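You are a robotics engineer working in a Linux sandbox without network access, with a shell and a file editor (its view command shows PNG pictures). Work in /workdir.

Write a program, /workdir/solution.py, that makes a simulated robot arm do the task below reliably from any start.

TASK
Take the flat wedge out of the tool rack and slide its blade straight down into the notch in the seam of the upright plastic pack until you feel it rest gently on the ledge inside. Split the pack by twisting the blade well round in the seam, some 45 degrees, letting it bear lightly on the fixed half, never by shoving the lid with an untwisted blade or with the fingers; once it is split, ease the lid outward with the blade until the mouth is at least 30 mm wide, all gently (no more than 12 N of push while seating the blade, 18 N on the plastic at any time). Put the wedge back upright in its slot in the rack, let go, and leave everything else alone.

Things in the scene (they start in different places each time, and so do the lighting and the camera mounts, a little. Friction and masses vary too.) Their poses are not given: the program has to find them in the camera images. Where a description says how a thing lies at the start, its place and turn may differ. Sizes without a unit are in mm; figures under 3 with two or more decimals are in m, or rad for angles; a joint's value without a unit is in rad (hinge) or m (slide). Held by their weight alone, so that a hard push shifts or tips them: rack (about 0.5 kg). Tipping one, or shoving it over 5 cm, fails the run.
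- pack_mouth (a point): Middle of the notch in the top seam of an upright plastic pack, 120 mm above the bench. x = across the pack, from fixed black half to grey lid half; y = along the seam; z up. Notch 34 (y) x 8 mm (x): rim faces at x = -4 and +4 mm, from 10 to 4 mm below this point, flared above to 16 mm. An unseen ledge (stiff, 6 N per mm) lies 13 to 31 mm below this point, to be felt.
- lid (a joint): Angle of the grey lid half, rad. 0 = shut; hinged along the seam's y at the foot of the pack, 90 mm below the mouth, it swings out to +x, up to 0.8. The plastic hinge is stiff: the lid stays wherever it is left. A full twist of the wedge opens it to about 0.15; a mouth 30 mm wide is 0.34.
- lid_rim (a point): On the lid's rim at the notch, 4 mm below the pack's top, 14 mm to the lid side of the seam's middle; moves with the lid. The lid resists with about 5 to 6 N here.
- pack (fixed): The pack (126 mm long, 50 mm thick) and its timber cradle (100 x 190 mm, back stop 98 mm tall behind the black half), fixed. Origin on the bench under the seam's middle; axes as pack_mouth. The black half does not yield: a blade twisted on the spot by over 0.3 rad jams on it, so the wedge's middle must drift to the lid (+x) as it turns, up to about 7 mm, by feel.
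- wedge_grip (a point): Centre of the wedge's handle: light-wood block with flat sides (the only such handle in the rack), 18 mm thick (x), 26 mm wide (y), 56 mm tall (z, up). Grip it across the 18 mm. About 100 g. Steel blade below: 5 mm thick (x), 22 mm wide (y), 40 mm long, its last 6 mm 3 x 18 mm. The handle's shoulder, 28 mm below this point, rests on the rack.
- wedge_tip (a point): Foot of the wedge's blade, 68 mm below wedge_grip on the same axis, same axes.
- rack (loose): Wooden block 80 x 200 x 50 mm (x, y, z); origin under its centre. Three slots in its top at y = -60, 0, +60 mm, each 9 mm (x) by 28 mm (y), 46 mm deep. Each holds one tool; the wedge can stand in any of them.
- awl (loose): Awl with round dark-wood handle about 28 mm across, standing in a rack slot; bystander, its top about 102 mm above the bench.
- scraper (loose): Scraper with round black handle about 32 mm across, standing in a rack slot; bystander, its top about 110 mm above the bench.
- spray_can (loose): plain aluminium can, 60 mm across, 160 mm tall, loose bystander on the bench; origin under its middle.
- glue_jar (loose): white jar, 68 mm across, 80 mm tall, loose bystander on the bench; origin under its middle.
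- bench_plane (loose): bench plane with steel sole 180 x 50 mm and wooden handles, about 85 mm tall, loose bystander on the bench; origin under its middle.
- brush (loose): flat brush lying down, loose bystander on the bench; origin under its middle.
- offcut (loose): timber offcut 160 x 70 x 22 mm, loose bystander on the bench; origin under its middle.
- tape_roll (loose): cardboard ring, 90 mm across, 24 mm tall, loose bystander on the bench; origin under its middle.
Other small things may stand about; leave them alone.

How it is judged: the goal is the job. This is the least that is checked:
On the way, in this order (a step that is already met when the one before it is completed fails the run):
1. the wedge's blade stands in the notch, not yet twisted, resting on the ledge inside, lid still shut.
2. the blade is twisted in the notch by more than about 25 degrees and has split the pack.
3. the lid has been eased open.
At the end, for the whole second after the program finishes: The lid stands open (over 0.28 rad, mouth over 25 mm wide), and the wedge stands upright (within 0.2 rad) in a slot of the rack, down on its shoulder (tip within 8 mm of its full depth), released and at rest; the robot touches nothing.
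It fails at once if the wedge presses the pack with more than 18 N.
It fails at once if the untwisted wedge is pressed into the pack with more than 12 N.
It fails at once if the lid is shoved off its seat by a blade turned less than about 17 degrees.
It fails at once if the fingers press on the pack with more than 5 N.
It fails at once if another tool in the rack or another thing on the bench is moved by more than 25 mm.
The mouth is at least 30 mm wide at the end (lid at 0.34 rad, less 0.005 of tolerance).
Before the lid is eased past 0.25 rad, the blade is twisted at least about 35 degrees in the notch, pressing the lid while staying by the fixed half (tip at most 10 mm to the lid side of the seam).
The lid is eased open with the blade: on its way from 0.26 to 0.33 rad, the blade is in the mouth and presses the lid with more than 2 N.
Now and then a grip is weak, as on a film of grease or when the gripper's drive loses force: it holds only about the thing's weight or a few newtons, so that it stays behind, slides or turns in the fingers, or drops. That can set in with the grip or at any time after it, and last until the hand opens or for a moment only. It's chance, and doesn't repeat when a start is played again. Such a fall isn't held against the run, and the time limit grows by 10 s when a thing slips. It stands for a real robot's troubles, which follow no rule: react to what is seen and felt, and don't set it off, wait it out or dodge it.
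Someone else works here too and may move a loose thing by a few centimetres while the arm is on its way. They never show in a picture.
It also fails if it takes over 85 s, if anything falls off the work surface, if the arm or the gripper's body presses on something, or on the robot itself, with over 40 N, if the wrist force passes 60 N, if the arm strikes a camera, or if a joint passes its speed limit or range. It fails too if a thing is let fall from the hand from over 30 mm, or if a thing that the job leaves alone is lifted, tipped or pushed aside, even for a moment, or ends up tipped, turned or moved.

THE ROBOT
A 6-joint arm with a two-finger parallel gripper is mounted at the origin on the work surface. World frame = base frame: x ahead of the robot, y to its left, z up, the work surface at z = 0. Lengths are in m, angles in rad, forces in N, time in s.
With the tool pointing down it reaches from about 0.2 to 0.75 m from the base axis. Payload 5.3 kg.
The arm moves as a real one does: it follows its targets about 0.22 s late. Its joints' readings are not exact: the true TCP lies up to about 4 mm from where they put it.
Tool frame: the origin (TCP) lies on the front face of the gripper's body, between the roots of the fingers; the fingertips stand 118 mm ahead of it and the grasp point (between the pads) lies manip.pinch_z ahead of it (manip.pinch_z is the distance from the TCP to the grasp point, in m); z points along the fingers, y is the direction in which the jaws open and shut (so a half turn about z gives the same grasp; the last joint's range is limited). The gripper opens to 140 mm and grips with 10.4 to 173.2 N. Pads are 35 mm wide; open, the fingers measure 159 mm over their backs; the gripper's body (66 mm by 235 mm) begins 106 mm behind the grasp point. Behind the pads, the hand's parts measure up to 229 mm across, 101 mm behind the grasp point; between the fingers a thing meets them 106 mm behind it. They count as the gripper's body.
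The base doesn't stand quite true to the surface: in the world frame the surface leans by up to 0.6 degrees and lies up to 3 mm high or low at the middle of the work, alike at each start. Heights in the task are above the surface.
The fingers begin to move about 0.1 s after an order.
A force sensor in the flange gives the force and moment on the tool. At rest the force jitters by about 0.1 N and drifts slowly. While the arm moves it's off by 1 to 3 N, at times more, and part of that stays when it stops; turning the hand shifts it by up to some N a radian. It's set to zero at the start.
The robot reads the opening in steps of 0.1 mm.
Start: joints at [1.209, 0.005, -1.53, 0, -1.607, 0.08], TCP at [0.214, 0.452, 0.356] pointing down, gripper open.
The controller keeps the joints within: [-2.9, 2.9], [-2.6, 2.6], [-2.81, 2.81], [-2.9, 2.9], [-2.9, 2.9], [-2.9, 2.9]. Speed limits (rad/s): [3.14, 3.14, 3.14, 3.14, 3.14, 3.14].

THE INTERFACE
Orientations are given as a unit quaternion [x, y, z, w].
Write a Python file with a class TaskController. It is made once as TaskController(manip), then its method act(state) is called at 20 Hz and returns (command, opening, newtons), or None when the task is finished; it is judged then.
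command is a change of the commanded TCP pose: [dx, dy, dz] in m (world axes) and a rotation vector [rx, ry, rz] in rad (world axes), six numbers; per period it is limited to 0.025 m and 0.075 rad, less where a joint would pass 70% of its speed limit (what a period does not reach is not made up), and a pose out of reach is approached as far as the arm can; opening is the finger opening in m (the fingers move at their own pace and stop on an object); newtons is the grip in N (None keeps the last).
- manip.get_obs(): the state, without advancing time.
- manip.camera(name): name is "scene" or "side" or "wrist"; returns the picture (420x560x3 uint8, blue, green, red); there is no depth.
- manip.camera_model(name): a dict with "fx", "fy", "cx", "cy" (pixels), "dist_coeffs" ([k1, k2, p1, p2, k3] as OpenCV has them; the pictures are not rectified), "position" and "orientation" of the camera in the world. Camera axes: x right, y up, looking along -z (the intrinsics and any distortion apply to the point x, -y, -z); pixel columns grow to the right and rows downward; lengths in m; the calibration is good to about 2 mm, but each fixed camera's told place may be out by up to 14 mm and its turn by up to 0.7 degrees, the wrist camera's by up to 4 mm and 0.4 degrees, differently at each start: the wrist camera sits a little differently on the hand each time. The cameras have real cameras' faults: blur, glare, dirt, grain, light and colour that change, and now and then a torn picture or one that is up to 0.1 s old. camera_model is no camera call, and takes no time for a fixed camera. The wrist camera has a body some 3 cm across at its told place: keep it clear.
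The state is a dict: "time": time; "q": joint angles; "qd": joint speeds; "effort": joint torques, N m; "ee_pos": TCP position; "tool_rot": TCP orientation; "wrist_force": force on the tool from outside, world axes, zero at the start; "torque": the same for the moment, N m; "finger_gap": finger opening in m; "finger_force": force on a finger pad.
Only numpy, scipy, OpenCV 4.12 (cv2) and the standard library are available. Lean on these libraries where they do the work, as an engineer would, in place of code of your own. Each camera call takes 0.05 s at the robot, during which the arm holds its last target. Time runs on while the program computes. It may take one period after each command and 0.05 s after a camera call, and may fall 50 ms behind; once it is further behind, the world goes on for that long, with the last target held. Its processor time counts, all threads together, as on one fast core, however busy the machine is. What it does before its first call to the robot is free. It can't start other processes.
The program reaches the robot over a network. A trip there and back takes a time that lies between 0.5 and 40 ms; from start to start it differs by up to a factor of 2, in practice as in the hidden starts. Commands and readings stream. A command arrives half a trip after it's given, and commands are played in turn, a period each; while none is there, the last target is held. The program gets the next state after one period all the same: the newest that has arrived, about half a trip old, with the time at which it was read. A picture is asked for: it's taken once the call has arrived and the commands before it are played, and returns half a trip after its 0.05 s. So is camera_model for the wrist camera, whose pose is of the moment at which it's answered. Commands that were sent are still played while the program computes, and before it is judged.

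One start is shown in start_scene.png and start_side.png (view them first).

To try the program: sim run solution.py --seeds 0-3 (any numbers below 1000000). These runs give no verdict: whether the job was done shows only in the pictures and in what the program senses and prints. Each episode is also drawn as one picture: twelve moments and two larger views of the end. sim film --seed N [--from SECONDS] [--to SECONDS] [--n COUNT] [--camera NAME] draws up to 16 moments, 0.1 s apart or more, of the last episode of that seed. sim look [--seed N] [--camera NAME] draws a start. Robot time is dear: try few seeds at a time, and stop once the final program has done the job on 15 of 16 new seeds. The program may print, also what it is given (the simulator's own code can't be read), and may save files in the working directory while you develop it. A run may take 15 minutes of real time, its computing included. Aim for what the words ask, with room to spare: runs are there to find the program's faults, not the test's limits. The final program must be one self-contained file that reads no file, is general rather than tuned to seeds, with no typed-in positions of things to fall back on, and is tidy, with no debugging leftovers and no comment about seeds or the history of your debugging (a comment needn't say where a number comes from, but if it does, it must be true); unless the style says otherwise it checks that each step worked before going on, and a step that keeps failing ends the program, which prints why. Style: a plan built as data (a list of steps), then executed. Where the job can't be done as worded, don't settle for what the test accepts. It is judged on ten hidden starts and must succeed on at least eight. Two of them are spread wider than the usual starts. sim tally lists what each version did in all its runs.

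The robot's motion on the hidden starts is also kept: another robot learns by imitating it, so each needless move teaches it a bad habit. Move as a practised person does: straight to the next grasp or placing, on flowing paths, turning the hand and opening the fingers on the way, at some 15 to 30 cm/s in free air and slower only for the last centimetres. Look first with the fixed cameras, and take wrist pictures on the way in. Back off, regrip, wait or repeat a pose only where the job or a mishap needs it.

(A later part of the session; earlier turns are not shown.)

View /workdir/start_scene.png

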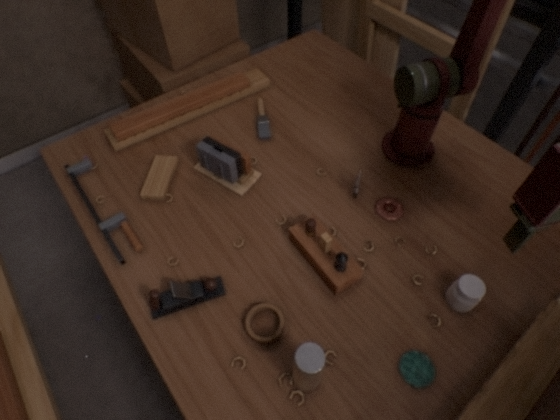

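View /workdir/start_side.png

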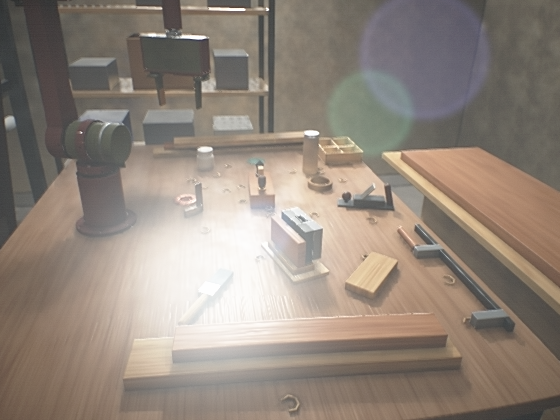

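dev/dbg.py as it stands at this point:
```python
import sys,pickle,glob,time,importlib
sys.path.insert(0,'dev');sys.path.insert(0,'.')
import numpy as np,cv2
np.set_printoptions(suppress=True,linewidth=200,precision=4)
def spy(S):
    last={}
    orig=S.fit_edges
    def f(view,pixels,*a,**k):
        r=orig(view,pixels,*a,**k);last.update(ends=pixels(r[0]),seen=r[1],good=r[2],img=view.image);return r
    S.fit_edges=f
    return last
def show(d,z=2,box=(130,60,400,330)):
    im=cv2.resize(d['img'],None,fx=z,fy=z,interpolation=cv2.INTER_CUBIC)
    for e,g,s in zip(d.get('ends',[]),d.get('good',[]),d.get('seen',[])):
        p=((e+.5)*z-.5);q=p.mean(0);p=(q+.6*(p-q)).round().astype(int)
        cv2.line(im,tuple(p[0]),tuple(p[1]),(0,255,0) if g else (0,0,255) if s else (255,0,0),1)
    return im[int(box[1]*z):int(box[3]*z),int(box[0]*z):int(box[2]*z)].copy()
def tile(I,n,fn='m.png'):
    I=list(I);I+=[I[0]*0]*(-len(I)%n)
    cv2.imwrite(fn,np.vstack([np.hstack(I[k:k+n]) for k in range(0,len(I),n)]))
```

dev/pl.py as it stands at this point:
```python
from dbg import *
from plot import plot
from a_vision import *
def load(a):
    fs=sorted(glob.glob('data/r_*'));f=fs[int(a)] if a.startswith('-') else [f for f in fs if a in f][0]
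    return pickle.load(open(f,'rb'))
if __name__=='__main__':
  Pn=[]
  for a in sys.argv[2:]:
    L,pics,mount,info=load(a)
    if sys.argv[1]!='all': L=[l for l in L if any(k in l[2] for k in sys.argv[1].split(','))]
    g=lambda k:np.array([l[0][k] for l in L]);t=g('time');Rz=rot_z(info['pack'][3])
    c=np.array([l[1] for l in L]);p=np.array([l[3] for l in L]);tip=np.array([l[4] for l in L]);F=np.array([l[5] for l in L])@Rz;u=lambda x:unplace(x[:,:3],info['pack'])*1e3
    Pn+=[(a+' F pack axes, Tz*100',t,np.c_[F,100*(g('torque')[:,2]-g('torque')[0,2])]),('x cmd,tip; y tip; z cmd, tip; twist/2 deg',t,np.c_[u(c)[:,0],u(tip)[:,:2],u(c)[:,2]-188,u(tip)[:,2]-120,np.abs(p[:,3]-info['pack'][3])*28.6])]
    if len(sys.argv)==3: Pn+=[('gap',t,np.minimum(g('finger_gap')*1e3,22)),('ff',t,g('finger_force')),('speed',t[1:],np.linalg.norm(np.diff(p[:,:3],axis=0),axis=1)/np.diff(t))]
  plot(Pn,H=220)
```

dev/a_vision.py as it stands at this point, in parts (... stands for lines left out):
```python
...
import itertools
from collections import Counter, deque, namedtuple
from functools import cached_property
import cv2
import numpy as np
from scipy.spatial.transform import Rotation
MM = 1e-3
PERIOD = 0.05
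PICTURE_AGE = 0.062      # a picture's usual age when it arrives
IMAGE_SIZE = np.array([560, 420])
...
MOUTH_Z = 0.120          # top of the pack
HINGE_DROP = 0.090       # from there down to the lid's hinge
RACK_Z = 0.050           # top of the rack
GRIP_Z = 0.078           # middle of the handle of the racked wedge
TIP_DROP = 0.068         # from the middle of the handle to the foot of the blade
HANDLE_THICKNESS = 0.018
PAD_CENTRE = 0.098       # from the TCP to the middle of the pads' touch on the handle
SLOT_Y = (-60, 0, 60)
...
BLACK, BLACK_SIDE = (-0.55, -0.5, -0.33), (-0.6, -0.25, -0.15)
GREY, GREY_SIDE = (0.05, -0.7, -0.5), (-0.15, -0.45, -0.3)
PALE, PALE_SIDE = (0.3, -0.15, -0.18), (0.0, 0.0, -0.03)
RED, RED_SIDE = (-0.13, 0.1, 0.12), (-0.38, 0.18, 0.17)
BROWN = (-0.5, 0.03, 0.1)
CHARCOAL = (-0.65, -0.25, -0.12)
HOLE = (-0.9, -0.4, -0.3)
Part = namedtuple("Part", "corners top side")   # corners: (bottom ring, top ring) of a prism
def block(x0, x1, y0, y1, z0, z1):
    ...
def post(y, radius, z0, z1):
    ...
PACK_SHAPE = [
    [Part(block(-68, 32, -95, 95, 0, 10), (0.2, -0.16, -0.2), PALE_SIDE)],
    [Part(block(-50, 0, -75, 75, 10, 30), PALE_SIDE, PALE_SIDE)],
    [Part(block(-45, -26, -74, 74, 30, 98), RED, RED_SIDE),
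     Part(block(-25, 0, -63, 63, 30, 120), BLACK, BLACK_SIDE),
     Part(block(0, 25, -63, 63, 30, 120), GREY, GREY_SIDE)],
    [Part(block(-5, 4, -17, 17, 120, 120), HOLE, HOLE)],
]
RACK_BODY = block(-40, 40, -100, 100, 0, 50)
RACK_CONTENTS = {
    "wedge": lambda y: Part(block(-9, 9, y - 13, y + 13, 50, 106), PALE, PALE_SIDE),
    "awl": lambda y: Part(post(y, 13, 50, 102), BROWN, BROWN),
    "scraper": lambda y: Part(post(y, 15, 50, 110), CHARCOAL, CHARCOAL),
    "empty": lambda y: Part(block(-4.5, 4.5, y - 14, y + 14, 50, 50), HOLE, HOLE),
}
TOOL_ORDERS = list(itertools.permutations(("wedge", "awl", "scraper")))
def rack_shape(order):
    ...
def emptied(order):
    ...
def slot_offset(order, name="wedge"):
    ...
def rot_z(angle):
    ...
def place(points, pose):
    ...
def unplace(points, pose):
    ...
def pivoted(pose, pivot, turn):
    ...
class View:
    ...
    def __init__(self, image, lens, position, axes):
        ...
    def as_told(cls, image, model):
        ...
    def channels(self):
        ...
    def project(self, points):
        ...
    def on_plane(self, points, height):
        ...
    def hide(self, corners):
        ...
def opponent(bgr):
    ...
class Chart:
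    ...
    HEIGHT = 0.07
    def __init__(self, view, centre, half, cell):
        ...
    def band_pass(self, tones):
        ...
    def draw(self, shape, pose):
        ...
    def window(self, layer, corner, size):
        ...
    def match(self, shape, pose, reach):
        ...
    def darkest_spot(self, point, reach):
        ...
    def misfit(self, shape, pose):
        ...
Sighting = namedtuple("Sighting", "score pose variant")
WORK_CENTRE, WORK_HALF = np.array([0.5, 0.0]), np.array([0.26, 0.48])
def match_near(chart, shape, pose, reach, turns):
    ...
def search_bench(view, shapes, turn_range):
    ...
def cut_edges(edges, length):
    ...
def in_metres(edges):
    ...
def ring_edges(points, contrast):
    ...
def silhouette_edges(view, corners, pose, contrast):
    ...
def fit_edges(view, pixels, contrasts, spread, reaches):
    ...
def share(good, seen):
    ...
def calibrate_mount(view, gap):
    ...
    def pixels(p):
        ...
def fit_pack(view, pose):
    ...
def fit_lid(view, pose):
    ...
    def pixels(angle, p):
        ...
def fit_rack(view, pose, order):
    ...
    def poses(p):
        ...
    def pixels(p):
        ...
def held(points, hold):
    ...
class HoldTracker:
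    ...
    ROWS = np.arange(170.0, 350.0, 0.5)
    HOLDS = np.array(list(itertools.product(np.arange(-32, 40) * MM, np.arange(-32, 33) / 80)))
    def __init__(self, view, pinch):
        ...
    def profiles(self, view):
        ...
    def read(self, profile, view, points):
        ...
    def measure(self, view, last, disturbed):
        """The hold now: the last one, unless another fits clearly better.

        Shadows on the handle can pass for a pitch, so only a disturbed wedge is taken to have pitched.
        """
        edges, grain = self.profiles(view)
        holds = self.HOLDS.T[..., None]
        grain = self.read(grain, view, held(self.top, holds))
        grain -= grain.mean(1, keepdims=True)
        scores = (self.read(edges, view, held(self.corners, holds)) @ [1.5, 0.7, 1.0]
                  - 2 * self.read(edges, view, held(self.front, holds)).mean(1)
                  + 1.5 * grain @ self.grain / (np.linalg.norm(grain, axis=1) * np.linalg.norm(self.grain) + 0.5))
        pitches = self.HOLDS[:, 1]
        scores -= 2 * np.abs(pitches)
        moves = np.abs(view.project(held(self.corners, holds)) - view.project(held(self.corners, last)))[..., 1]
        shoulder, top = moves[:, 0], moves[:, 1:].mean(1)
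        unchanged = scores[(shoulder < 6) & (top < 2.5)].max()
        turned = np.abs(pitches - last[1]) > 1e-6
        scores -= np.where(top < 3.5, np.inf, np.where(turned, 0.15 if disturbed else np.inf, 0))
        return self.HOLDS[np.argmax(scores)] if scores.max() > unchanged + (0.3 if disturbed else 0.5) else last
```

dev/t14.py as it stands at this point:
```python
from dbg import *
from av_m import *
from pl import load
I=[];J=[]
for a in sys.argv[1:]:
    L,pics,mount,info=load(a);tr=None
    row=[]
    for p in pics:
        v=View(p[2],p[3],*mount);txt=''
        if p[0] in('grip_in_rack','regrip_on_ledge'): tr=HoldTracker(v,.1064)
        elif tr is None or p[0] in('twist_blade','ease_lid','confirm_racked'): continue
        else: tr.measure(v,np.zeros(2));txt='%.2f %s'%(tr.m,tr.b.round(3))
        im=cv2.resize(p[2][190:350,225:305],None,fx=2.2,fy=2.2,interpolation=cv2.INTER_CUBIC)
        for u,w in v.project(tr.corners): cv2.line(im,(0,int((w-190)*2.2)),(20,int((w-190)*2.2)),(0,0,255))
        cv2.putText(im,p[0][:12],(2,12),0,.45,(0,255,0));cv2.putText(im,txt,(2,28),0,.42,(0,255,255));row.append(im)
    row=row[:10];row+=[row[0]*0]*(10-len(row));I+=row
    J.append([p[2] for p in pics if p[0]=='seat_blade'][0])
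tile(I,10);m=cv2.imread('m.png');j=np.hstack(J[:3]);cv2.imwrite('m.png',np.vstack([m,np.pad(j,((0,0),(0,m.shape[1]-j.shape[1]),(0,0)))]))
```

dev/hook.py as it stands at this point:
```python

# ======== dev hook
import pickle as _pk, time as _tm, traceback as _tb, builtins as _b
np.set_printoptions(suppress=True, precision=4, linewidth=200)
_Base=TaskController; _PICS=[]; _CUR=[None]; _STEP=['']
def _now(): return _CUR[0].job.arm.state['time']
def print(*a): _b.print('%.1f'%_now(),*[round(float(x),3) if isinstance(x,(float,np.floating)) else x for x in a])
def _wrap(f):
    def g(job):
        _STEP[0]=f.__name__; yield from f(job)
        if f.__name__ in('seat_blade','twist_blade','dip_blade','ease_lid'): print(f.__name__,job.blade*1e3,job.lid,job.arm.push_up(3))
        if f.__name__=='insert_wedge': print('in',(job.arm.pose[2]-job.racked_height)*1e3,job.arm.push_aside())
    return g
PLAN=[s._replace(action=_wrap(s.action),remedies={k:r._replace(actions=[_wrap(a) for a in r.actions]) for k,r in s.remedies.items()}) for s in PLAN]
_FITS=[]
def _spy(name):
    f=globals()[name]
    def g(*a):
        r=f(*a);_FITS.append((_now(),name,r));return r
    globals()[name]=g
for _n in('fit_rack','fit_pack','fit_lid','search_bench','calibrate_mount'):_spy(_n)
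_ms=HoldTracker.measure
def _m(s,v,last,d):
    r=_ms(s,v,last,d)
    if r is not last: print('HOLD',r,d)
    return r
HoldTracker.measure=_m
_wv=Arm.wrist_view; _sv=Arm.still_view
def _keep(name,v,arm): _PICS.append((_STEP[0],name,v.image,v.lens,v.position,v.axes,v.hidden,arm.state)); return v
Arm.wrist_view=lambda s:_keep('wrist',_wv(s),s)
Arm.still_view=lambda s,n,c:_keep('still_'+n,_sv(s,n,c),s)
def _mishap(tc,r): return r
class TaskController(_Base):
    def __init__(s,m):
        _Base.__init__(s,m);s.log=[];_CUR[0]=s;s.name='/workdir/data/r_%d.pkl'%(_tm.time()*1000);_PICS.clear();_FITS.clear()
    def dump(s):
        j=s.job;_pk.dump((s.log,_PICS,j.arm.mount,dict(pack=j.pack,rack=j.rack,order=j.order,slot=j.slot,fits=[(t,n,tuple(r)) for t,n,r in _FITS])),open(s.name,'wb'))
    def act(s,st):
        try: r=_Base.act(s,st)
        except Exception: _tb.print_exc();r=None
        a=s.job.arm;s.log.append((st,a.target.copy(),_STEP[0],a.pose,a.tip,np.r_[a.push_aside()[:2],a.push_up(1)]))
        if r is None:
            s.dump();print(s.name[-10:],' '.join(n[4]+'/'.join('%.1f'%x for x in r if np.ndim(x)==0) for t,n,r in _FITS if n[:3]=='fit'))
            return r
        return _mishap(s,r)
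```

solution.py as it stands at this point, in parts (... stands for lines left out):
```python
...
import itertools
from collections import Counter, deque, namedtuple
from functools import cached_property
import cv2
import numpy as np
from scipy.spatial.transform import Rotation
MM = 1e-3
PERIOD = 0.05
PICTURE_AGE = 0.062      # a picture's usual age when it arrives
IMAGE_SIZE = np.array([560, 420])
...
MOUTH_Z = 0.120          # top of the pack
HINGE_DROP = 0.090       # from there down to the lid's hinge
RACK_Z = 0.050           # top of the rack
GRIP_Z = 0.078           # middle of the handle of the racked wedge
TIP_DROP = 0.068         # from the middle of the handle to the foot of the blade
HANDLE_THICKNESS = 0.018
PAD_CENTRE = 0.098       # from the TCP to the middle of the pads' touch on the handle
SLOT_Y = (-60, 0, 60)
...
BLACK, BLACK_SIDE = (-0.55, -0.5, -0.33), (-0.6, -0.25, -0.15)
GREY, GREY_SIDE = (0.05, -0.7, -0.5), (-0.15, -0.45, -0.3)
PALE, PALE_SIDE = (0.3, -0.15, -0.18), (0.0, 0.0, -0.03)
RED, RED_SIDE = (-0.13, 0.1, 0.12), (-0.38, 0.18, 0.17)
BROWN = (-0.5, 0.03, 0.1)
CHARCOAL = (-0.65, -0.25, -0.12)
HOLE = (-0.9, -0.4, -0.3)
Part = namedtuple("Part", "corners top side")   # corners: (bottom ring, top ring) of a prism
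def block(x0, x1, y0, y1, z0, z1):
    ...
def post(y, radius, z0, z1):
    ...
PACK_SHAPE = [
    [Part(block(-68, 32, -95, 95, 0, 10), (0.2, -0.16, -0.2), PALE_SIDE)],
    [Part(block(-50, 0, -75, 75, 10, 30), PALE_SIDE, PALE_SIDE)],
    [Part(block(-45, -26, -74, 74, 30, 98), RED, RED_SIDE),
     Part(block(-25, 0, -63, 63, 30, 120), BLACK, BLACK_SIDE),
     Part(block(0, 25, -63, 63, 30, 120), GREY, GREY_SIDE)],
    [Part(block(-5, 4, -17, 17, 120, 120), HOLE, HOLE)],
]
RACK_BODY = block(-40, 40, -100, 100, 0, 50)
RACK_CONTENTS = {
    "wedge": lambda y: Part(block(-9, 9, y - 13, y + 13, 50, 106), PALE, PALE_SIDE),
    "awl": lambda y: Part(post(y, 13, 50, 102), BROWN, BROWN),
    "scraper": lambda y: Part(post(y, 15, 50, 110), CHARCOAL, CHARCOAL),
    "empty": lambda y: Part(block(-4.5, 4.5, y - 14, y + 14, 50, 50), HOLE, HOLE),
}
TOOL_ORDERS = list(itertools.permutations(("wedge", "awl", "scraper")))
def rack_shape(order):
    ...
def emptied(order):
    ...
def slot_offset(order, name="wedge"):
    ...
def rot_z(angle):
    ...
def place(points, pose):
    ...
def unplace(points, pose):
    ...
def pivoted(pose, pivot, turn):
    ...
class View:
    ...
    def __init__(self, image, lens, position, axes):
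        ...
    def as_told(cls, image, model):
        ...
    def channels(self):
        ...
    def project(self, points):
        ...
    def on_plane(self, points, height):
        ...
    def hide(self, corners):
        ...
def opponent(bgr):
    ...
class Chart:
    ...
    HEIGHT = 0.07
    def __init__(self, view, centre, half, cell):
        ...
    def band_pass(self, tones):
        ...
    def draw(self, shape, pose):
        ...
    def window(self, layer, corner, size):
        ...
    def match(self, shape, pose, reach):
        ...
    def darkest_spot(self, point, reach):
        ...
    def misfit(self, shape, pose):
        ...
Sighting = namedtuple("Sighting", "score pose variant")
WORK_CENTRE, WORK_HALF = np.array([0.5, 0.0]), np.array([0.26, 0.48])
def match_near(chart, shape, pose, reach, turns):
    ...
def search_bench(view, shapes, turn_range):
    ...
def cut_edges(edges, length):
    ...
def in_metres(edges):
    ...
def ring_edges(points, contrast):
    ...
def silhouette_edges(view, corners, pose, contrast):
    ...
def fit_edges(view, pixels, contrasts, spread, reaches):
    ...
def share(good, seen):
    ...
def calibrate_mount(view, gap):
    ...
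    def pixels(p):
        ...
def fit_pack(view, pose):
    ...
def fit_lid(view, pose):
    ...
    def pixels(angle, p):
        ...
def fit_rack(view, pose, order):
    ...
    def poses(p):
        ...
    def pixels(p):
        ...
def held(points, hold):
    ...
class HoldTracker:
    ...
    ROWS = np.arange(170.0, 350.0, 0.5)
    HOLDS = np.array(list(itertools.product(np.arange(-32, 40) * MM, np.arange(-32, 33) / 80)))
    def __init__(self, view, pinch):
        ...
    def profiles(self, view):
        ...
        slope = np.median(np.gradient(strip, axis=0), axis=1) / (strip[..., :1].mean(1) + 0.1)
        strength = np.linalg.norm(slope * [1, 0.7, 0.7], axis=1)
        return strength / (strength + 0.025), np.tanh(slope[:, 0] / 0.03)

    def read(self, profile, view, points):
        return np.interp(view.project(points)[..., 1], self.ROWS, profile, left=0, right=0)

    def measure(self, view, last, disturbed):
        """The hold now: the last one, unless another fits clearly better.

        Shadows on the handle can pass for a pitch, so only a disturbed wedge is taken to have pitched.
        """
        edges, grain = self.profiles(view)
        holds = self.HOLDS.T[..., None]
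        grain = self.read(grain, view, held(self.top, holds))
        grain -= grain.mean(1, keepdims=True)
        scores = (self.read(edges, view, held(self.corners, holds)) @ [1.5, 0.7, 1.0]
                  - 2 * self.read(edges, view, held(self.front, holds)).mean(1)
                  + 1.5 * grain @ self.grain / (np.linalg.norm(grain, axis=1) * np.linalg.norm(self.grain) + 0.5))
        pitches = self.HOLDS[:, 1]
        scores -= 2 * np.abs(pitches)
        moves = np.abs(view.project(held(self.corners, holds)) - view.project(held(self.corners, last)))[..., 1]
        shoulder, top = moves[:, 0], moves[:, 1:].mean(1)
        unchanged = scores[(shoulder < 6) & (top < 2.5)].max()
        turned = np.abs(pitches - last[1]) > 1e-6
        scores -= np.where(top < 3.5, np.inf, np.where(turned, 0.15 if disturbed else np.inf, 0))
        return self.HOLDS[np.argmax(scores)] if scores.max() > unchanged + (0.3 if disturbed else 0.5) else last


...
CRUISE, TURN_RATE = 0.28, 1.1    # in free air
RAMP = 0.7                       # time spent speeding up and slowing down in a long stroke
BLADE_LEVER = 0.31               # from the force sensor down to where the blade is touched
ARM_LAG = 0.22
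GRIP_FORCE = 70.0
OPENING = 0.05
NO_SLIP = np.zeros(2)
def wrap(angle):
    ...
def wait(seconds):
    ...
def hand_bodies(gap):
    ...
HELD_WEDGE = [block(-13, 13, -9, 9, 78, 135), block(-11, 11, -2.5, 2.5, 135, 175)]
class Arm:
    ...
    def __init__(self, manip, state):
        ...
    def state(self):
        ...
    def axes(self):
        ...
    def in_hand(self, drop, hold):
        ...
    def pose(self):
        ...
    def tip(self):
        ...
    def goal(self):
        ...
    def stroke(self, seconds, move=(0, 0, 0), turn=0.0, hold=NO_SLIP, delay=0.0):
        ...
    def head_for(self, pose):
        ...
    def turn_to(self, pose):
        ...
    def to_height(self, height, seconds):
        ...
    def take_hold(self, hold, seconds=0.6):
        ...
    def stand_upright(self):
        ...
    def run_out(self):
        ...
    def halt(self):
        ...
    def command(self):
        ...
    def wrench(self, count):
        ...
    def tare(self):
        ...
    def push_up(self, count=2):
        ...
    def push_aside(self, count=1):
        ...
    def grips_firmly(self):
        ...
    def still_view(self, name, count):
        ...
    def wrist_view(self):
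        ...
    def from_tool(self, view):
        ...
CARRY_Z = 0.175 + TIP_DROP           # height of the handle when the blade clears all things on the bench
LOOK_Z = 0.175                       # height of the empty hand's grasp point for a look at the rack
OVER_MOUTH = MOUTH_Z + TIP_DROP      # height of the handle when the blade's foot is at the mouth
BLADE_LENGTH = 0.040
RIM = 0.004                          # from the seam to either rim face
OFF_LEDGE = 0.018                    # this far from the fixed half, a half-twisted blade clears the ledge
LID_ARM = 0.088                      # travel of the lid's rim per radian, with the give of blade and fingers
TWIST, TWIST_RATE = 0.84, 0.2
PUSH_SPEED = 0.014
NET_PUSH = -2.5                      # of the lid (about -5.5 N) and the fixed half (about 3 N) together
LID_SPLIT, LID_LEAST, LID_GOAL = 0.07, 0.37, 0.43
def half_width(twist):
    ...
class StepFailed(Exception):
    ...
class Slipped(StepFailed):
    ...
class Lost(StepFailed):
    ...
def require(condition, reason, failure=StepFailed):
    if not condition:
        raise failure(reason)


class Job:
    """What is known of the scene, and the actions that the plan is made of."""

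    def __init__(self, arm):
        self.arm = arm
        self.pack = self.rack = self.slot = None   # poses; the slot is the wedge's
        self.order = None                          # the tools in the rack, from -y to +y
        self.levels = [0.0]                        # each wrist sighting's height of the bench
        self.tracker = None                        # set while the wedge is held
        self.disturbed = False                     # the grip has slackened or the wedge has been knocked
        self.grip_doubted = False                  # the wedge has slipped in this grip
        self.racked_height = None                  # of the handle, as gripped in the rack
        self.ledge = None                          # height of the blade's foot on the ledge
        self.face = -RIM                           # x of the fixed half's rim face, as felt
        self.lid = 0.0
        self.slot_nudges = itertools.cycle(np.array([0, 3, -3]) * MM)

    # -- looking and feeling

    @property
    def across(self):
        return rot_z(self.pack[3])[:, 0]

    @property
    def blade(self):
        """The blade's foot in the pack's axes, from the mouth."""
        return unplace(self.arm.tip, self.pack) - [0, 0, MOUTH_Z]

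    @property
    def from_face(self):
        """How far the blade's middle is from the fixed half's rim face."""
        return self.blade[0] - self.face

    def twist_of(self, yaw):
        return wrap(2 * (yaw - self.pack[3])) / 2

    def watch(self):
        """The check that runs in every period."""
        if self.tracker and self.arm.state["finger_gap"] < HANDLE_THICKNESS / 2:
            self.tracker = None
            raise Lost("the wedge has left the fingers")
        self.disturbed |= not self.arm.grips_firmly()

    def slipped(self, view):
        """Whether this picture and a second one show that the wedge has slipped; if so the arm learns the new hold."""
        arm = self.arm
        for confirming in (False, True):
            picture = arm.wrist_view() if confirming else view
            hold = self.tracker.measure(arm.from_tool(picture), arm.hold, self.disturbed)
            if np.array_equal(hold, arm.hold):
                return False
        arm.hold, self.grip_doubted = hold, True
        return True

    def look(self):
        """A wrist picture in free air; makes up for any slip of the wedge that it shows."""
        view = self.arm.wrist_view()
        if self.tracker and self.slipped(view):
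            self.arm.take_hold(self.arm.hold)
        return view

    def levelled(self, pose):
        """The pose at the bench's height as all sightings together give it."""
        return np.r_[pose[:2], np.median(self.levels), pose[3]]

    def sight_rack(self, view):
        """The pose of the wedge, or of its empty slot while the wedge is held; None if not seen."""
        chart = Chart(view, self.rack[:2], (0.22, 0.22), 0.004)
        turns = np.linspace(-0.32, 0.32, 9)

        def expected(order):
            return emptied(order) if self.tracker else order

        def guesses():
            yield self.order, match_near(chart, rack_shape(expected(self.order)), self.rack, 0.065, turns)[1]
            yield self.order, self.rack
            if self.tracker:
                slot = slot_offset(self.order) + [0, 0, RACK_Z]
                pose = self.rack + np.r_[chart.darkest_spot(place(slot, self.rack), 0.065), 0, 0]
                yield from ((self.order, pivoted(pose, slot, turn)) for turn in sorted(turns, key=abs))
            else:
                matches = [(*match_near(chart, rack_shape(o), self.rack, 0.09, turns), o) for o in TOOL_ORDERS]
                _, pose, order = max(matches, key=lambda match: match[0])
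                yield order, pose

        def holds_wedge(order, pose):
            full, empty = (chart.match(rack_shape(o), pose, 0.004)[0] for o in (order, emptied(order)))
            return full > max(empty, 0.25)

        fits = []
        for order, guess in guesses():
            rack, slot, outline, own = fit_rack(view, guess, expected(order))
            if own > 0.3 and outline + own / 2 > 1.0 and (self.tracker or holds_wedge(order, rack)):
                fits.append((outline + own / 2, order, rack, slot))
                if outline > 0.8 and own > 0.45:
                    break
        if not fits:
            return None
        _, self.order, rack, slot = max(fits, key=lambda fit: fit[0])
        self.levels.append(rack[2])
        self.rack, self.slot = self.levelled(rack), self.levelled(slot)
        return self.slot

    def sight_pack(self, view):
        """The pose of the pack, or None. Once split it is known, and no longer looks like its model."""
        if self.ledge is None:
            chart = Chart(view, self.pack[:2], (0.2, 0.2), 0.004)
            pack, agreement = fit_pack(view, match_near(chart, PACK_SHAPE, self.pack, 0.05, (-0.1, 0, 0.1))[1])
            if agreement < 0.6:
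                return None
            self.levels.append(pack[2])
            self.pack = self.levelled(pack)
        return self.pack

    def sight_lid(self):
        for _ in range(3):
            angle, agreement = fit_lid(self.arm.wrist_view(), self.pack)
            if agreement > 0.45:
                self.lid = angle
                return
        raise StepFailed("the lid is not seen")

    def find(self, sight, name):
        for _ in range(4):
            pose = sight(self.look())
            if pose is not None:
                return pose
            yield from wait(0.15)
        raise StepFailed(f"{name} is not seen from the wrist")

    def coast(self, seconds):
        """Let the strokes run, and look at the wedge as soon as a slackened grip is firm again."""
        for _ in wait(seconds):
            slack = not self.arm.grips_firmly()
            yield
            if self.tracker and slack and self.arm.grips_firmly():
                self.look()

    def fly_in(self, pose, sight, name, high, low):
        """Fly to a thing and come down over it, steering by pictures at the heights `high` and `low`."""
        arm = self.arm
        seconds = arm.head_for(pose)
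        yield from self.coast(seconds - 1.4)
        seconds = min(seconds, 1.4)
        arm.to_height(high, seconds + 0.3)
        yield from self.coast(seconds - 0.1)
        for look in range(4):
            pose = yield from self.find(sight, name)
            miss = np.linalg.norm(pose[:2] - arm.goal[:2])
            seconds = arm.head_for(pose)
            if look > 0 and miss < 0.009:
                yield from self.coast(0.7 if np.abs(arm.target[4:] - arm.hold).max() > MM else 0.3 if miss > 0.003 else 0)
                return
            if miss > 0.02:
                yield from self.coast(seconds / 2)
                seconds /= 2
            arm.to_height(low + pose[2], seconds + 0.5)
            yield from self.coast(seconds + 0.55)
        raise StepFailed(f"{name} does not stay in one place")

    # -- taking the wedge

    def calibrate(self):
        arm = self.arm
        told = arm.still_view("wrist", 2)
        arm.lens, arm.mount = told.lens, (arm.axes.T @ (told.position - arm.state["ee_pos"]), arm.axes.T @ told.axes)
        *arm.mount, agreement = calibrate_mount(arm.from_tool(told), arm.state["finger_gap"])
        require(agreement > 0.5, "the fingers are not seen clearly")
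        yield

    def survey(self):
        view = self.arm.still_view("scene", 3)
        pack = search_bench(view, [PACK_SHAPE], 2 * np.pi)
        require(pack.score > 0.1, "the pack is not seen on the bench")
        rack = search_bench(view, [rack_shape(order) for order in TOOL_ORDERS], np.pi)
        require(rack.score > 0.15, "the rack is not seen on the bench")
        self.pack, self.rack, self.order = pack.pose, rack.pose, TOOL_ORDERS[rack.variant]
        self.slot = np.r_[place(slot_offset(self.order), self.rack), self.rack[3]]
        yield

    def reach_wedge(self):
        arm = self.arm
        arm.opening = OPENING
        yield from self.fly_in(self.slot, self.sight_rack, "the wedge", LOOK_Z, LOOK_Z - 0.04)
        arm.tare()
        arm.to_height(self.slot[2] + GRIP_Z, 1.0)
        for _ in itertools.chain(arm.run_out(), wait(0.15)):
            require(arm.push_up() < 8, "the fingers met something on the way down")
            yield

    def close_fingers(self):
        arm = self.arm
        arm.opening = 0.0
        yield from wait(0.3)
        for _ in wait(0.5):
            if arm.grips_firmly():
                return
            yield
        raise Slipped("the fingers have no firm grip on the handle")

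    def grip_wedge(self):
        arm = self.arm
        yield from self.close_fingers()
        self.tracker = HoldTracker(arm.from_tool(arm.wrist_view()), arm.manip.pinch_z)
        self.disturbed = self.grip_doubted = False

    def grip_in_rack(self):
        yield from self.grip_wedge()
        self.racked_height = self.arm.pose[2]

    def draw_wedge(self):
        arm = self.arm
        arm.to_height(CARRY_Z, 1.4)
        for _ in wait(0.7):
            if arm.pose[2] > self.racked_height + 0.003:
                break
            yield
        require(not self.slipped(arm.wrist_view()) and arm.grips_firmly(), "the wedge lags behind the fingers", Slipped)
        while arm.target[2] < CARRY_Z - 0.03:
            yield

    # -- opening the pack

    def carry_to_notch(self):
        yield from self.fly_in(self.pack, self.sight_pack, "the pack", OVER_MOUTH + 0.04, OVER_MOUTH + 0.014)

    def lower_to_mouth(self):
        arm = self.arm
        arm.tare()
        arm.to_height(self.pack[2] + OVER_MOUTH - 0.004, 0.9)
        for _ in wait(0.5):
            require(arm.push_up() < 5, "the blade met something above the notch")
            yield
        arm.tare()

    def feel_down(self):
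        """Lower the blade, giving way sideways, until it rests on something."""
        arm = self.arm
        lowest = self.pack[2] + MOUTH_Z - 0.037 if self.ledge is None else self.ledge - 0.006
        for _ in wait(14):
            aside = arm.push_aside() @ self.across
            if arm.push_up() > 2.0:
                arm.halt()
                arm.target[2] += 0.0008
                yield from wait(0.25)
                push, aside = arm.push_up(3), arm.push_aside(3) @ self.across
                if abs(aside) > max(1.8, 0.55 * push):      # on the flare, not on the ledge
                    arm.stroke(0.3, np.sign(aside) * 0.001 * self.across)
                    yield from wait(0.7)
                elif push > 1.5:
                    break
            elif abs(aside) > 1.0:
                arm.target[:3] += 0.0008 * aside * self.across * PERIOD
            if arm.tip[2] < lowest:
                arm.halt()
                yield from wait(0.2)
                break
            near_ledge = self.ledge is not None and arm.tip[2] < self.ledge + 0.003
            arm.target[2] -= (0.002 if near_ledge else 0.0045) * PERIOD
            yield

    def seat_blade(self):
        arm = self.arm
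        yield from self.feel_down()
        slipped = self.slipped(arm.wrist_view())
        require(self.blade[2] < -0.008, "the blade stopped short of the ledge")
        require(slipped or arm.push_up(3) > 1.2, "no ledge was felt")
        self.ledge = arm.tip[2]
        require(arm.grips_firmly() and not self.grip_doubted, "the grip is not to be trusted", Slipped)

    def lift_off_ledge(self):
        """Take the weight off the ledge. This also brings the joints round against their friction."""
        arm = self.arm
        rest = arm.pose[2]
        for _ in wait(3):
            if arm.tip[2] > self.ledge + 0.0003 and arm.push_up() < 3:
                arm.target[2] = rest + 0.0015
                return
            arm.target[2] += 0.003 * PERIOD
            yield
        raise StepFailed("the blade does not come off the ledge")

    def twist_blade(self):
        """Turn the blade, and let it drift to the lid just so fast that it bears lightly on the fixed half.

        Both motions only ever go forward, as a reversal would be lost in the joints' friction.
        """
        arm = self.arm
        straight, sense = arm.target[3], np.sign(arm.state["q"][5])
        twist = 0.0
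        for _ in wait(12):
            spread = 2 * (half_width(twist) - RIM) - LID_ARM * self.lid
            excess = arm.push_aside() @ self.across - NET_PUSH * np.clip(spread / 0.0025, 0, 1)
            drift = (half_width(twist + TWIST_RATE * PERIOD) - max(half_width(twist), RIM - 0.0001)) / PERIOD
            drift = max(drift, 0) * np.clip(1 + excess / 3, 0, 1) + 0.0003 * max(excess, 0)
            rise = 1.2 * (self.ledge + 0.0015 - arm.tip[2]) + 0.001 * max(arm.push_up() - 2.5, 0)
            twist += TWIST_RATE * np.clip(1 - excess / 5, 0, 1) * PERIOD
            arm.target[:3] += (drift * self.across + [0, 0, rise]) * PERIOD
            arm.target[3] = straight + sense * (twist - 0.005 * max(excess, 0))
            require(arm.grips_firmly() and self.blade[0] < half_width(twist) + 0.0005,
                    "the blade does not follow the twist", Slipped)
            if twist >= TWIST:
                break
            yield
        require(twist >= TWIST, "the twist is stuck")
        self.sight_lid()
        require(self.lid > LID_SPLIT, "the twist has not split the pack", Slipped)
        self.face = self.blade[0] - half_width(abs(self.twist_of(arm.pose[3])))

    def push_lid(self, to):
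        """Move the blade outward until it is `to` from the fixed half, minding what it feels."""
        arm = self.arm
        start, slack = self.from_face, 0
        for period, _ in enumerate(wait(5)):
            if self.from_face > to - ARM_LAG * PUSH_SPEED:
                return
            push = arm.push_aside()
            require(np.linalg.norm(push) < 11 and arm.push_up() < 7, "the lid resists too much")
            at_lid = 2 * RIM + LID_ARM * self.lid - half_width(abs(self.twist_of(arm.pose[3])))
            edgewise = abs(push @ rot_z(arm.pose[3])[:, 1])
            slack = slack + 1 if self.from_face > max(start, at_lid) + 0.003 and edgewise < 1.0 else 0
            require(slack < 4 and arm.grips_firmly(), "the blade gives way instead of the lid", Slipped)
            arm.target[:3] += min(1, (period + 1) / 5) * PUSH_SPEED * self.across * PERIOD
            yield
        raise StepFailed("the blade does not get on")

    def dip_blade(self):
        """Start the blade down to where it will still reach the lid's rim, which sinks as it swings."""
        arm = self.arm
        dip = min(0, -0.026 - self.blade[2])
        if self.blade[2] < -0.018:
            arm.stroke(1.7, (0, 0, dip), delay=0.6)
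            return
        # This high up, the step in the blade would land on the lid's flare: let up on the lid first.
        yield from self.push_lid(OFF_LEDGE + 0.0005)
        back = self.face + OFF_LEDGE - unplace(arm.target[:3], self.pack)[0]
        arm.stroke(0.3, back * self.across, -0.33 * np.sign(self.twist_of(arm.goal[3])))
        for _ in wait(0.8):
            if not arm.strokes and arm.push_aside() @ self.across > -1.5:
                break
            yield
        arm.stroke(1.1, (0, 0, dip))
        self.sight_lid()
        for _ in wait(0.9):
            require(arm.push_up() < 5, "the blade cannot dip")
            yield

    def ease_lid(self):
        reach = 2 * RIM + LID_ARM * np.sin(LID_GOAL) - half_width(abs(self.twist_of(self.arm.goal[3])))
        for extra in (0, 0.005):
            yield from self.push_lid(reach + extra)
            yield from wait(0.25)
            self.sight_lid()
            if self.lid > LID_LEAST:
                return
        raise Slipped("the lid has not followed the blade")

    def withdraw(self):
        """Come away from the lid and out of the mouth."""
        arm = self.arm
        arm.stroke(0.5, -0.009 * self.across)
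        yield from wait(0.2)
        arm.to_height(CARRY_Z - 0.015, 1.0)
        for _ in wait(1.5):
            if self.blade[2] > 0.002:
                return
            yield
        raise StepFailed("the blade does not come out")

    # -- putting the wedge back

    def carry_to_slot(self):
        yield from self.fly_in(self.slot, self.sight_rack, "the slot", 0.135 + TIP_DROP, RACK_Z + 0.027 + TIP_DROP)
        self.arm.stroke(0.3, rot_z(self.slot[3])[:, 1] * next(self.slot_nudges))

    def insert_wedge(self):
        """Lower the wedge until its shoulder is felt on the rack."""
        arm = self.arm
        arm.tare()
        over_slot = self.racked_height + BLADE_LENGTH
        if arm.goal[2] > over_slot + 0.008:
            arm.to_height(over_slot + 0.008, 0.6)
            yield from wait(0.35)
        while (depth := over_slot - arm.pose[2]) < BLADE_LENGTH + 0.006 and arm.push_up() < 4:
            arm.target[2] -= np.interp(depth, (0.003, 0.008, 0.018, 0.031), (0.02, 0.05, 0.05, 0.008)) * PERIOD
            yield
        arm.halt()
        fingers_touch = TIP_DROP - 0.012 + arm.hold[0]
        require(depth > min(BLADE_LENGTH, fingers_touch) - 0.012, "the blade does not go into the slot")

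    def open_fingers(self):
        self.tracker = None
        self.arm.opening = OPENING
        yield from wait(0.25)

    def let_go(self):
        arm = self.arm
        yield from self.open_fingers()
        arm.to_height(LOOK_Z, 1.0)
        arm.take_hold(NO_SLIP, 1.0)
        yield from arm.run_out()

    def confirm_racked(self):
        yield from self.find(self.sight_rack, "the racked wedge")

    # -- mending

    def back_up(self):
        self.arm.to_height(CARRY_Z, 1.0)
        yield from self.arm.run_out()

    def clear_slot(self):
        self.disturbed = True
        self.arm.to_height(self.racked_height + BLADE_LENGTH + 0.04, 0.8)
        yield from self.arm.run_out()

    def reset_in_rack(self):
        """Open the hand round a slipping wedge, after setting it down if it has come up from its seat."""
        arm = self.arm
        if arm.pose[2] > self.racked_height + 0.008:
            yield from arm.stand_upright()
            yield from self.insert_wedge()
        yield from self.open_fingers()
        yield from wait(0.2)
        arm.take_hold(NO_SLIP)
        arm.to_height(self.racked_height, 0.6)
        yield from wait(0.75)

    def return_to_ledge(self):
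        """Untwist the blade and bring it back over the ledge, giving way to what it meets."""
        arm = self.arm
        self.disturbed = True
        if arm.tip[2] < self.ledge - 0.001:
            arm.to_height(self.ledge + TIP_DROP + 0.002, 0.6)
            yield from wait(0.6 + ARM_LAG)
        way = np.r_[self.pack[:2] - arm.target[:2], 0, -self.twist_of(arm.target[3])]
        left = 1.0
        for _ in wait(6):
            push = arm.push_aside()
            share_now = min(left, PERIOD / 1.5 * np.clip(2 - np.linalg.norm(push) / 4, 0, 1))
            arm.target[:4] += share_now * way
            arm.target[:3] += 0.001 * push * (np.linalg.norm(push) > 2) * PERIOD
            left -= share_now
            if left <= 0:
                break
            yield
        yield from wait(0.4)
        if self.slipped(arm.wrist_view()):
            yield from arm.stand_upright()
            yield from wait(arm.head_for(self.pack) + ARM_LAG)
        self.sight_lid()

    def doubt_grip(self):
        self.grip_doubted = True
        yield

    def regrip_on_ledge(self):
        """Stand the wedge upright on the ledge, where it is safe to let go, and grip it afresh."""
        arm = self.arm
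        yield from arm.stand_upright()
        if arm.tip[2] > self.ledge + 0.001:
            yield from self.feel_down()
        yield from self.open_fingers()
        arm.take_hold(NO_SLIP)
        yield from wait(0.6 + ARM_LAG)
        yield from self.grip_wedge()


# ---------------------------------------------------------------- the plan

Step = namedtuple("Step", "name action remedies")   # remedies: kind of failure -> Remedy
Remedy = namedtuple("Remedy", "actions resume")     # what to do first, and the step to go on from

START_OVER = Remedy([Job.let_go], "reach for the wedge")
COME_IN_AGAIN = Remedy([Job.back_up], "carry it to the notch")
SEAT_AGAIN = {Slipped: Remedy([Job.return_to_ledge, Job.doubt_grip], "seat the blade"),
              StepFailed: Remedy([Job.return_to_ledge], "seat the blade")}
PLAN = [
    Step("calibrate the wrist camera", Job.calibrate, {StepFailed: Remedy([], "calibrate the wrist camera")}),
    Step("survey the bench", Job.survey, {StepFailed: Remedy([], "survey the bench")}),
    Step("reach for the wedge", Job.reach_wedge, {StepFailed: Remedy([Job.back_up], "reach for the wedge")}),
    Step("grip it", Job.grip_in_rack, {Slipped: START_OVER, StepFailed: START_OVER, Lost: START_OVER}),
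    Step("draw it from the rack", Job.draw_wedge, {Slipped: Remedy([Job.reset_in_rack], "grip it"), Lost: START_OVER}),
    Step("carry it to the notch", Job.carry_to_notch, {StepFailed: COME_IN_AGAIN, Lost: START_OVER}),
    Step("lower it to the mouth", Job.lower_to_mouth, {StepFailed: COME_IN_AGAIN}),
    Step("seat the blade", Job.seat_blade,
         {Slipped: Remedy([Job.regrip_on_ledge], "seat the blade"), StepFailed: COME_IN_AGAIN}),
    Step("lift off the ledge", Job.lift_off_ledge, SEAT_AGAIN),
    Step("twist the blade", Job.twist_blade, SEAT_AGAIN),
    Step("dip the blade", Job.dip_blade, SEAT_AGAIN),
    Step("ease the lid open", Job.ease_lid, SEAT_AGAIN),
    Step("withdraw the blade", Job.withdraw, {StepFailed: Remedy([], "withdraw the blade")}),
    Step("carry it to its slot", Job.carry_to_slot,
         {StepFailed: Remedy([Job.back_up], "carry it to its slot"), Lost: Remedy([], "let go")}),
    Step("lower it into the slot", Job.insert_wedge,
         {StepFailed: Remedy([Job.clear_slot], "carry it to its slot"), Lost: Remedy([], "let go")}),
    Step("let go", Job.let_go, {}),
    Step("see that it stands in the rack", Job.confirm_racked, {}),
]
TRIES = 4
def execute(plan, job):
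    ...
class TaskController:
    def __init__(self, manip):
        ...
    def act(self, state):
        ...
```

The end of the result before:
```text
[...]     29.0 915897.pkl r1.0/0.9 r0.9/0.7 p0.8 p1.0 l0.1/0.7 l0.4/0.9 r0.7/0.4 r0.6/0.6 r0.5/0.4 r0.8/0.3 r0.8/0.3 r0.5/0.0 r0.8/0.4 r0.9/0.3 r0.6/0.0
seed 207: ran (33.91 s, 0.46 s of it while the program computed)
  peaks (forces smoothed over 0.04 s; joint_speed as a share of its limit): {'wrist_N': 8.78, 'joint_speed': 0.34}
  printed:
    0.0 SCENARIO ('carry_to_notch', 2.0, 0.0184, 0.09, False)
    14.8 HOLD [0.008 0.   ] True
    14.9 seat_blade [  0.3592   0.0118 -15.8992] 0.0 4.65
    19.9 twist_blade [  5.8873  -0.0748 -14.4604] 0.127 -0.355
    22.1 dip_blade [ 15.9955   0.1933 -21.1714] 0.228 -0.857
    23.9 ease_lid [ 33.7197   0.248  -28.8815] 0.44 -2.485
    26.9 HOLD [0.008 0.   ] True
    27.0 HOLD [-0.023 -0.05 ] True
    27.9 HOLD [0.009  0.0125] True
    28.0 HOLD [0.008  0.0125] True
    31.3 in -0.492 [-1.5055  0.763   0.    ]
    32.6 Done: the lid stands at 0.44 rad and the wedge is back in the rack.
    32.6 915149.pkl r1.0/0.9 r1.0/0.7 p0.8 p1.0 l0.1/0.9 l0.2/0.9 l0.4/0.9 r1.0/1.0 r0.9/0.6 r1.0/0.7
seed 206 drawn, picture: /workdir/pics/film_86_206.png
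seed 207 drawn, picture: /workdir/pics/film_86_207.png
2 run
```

```bash
cd /workdir && sed 's/        return self.HOLDS\[np.argmax(scores)\] if/        self.m=scores.max()-unchanged;self.b=self.HOLDS[np.argmax(scores)]\n&/' dev/a_vision.py > dev/av_m.py; sed -i 's/tr.measure(v,np.zeros(2))/tr.measure(v,np.zeros(2),True)/; s/p\[0\] in(.twist_blade.,/p[0] in("dip_blade","twist_blade",/' dev/t14.py; python3 dev/t14.py 915149; cp m.png m2.png; python3 - <<'E'
import sys;sys.path.insert(0,'dev')
from dbg import *
from pl import load
L,pics,mount,info=load('915897');tile([p[2] for p in pics[-4:]],2);print([p[0] for p in pics[-4:]])
E
```

View /workdir/m.png

View /workdir/m2.png

```text
['ease_lid', 'confirm_racked', 'confirm_racked', 'confirm_racked']
```

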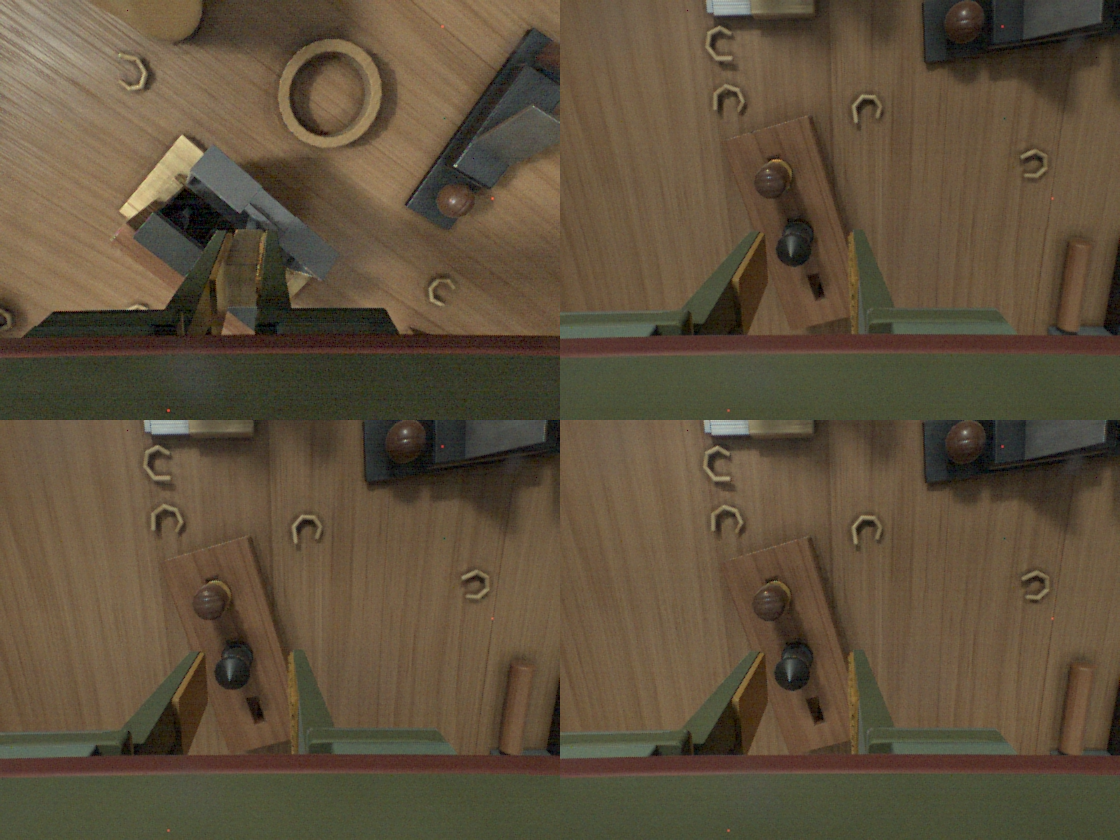

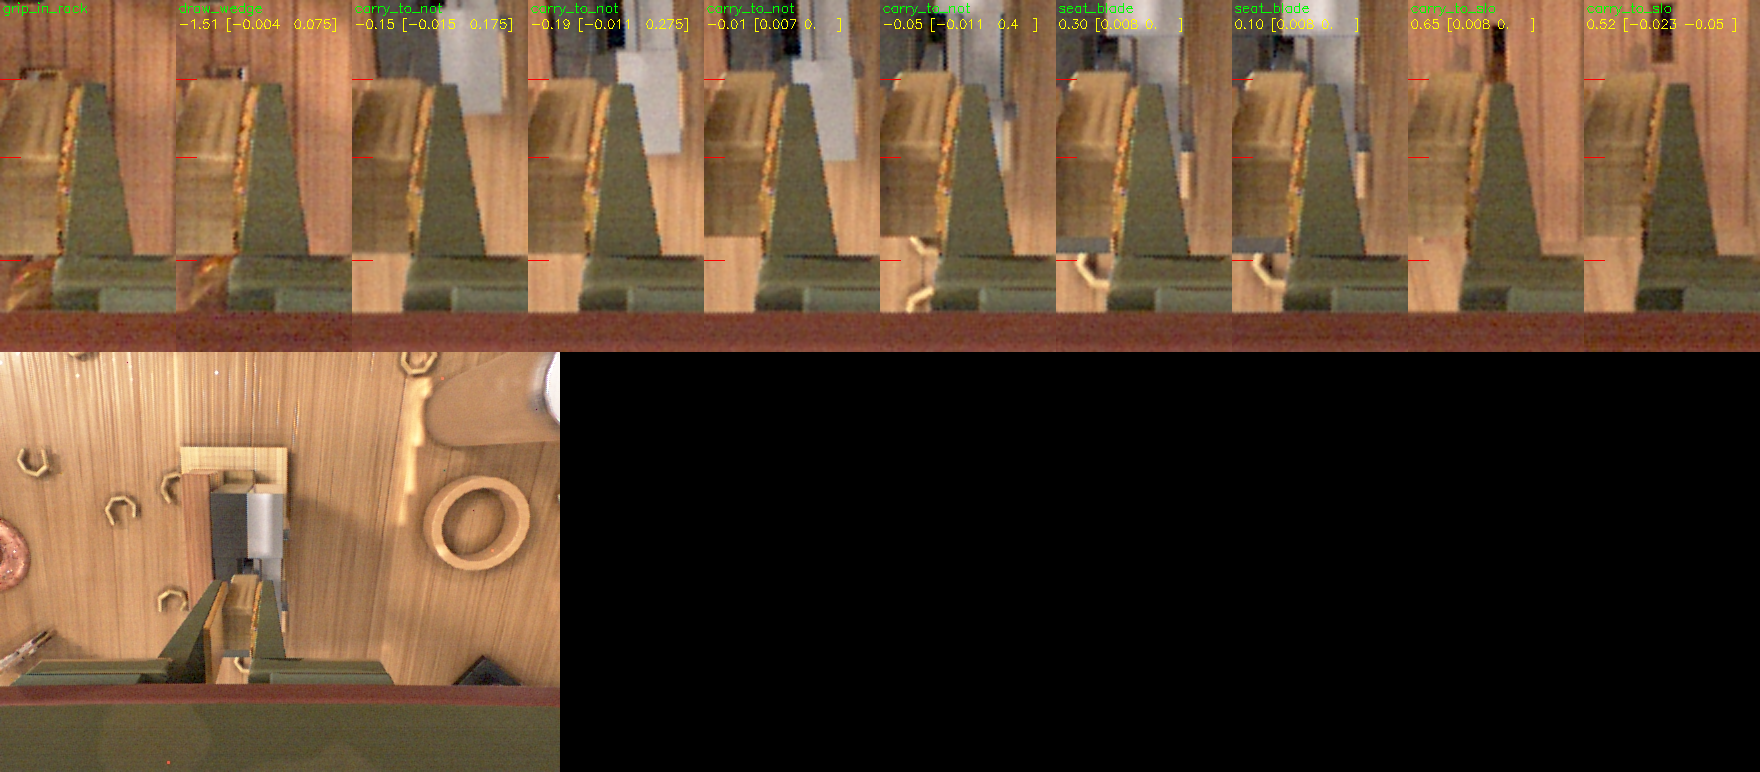

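```bash
cd /workdir && python3 - <<'E'
s=open('dev/a_vision.py').read()
def rep(a,b):
    global s
    assert s.count(a)==1,a
    s=s.replace(a,b)
rep('''    def measure(self, view, last, disturbed):
        """The hold now: the last one, unless another fits clearly better.
''','''    def gains(self, view, last, disturbed):
        """How much better each of HOLDS fits than the last hold, less the doubt that it has to overcome.
''')
a=s.index("        pitches = self.HOLDS")
s=s[:a]+'''        slides, pitches = self.HOLDS.T
        scores -= 2 * np.abs(pitches)
        moves = np.abs(view.project(held(self.corners, holds)) - view.project(held(self.corners, last)))[..., 1]
        shoulder, top = moves[:, 0], moves[:, 1:].mean(1)
        unchanged = scores[(shoulder < 6) & (top < 2.5)].max()
        any_slip, pitching = (0.1, 0.35) if disturbed else (0.5, np.inf)
        doubts = any_slip + np.where(pitches != last[1], pitching, 0) + 0.4 * (slides < min(last[0], 0))
        return np.where(top < 3.5, -np.inf, scores - unchanged - doubts)
'''
open('dev/a_vision.py','w').write(s)
s=open('dev/b_ctl.py').read()
a=s.index("    def slipped(self");b=s.index("    def look(self")
s=s[:a]+'''    def slipped(self, view, second_opinions=2):
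        """Whether the picture, borne out by further ones, shows a slip; if so the arm learns the new hold."""
        arm = self.arm

        def judge(picture):
            return self.tracker.gains(arm.from_tool(picture), arm.hold, self.disturbed)

        gains = judge(view)
        if gains.max() > 0:
            gains = np.median([gains] + [judge(arm.wrist_view()) for _ in range(second_opinions)], axis=0)
        if gains.max() <= 0:
            return False
        arm.hold, self.grip_doubted = HoldTracker.HOLDS[np.argmax(gains)], True
        return True

'''+s[b:]
rep('''        require(not self.slipped(arm.wrist_view()) and arm.grips_firmly(), "the wedge lags behind the fingers", Slipped)
''','''        slipping = self.slipped(arm.wrist_view(), second_opinions=0)
        require(not slipping and arm.grips_firmly(), "the wedge lags behind the fingers", Slipped)
''')
rep('''                yield from self.coast(0.7 if np.abs(arm.target[4:] - arm.hold).max() > MM else 0.3 if miss > 0.003 else 0)
''','''                righting = np.abs(arm.target[4:] - arm.hold).max() > MM
                yield from self.coast(0.7 if righting else 0.3 if miss > 0.003 else 0)
''')
open('dev/b_ctl.py','w').write(s)
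s=open('dev/hook.py').read()
a=s.index("_ms=HoldTracker");b=s.index("_wv=Arm")
s=s[:a]+'''_ms=HoldTracker.gains
def _m(s,v,last,d):
    r=_ms(s,v,last,d)
    if r.max()>-.2: print('GAIN',r.max(),s.HOLDS[r.argmax()],d)
    return r
HoldTracker.gains=_m
'''+s[b:]
open('dev/hook.py','w').write(s)
E
cat dev/a_vision.py dev/b_ctl.py > solution.py
cat > dev/t21.py <<'E'
from dbg import *
from solution import *
from pl import load
import glob
P=[];N=[]
for a in [f[-10:-4] for f in sorted(glob.glob('data/r_*'))][9:]:
    L,pics,mount,info=load(a)
    for p in pics:
        if p[0] not in('reach_wedge','confirm_racked','carry_to_slot'):continue
        if p[0]=='confirm_racked' and a in('049522',):continue
        v=View(*p[2:6]);v.hidden=p[6];o=info['order']
        ch=Chart(v,info['rack'][:2],(.22,.22),.004);rack,slot,q1,q2=fit_rack(v,info['rack'],o)
        f,e=[ch.match(rack_shape(x),rack,.004)[0] for x in(o,emptied(o))]
        # tone of the handle's top against the rack's top beside it; darkest tone over the slot
        def tone(pts): u=v.project(place(np.array(pts)*MM,slot)).round().astype(int).clip(0,[559,419]);return v.channels[u[:,1],u[:,0]]
        g=lambda xs,ys,z:[(x,y,z) for x in xs for y in ys]
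        top=np.median(tone(g((-5,0,5),(-8,0,8),106)),0);rk=np.median(tone(g((-30,-24,24,30),(-20,0,20),50)),0);hole=np.sort(tone(g((-3,-1.5,0,1.5,3),(-10,-5,0,5,10),50))[:,0])[4]
        r=[f-e,ch.misfit(rack_shape(emptied(o)),rack)-ch.misfit(rack_shape(o),rack),q2,top[0]/rk[0],hole/rk[0]]
        neg=p[0]=='carry_to_slot' or (p[0]=='confirm_racked' and a in('397538','915897'))
        (N if neg else P).append(r)
        if neg and p[0][1]=='o':print(a,np.round(r,2))
for X in(P,N):print(len(X));print(np.percentile(X,[0,2,10,50,90,98,100],axis=0).round(2))
E
python3 dev/t21.py
```

```text
397538 [-0.09  0.03  0.41  0.96  0.35]
397538 [-0.12  0.02  0.47  0.99  0.41]
915897 [-0.    0.08  0.6   1.02  0.35]
915897 [0.   0.07 0.3  0.99 0.3 ]
915897 [0.01 0.08 0.45 1.   0.32]
105
[[ 0.11 -0.    0.47  1.18  0.57]
 [ 0.12  0.01  0.5   1.22  0.63]
 [ 0.16  0.05  0.66  1.29  0.71]
 [ 0.21  0.08  0.85  1.47  1.02]
 [ 0.31  0.12  0.97  1.71  1.44]
 [ 0.34  0.14  1.    2.1   1.8 ]
 [ 0.37  0.24  1.    2.32  1.96]]
74
[[-0.34 -0.1   0.09  0.71  0.06]
 [-0.28 -0.09  0.15  0.76  0.06]
 [-0.19 -0.04  0.27  0.88  0.12]
 [-0.06  0.01  0.41  1.02  0.32]
 [ 0.02  0.1   0.63  1.33  0.5 ]
 [ 0.03  0.14  0.76  1.56  0.54]
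 [ 0.05  0.15  0.8   1.61  0.58]]
```

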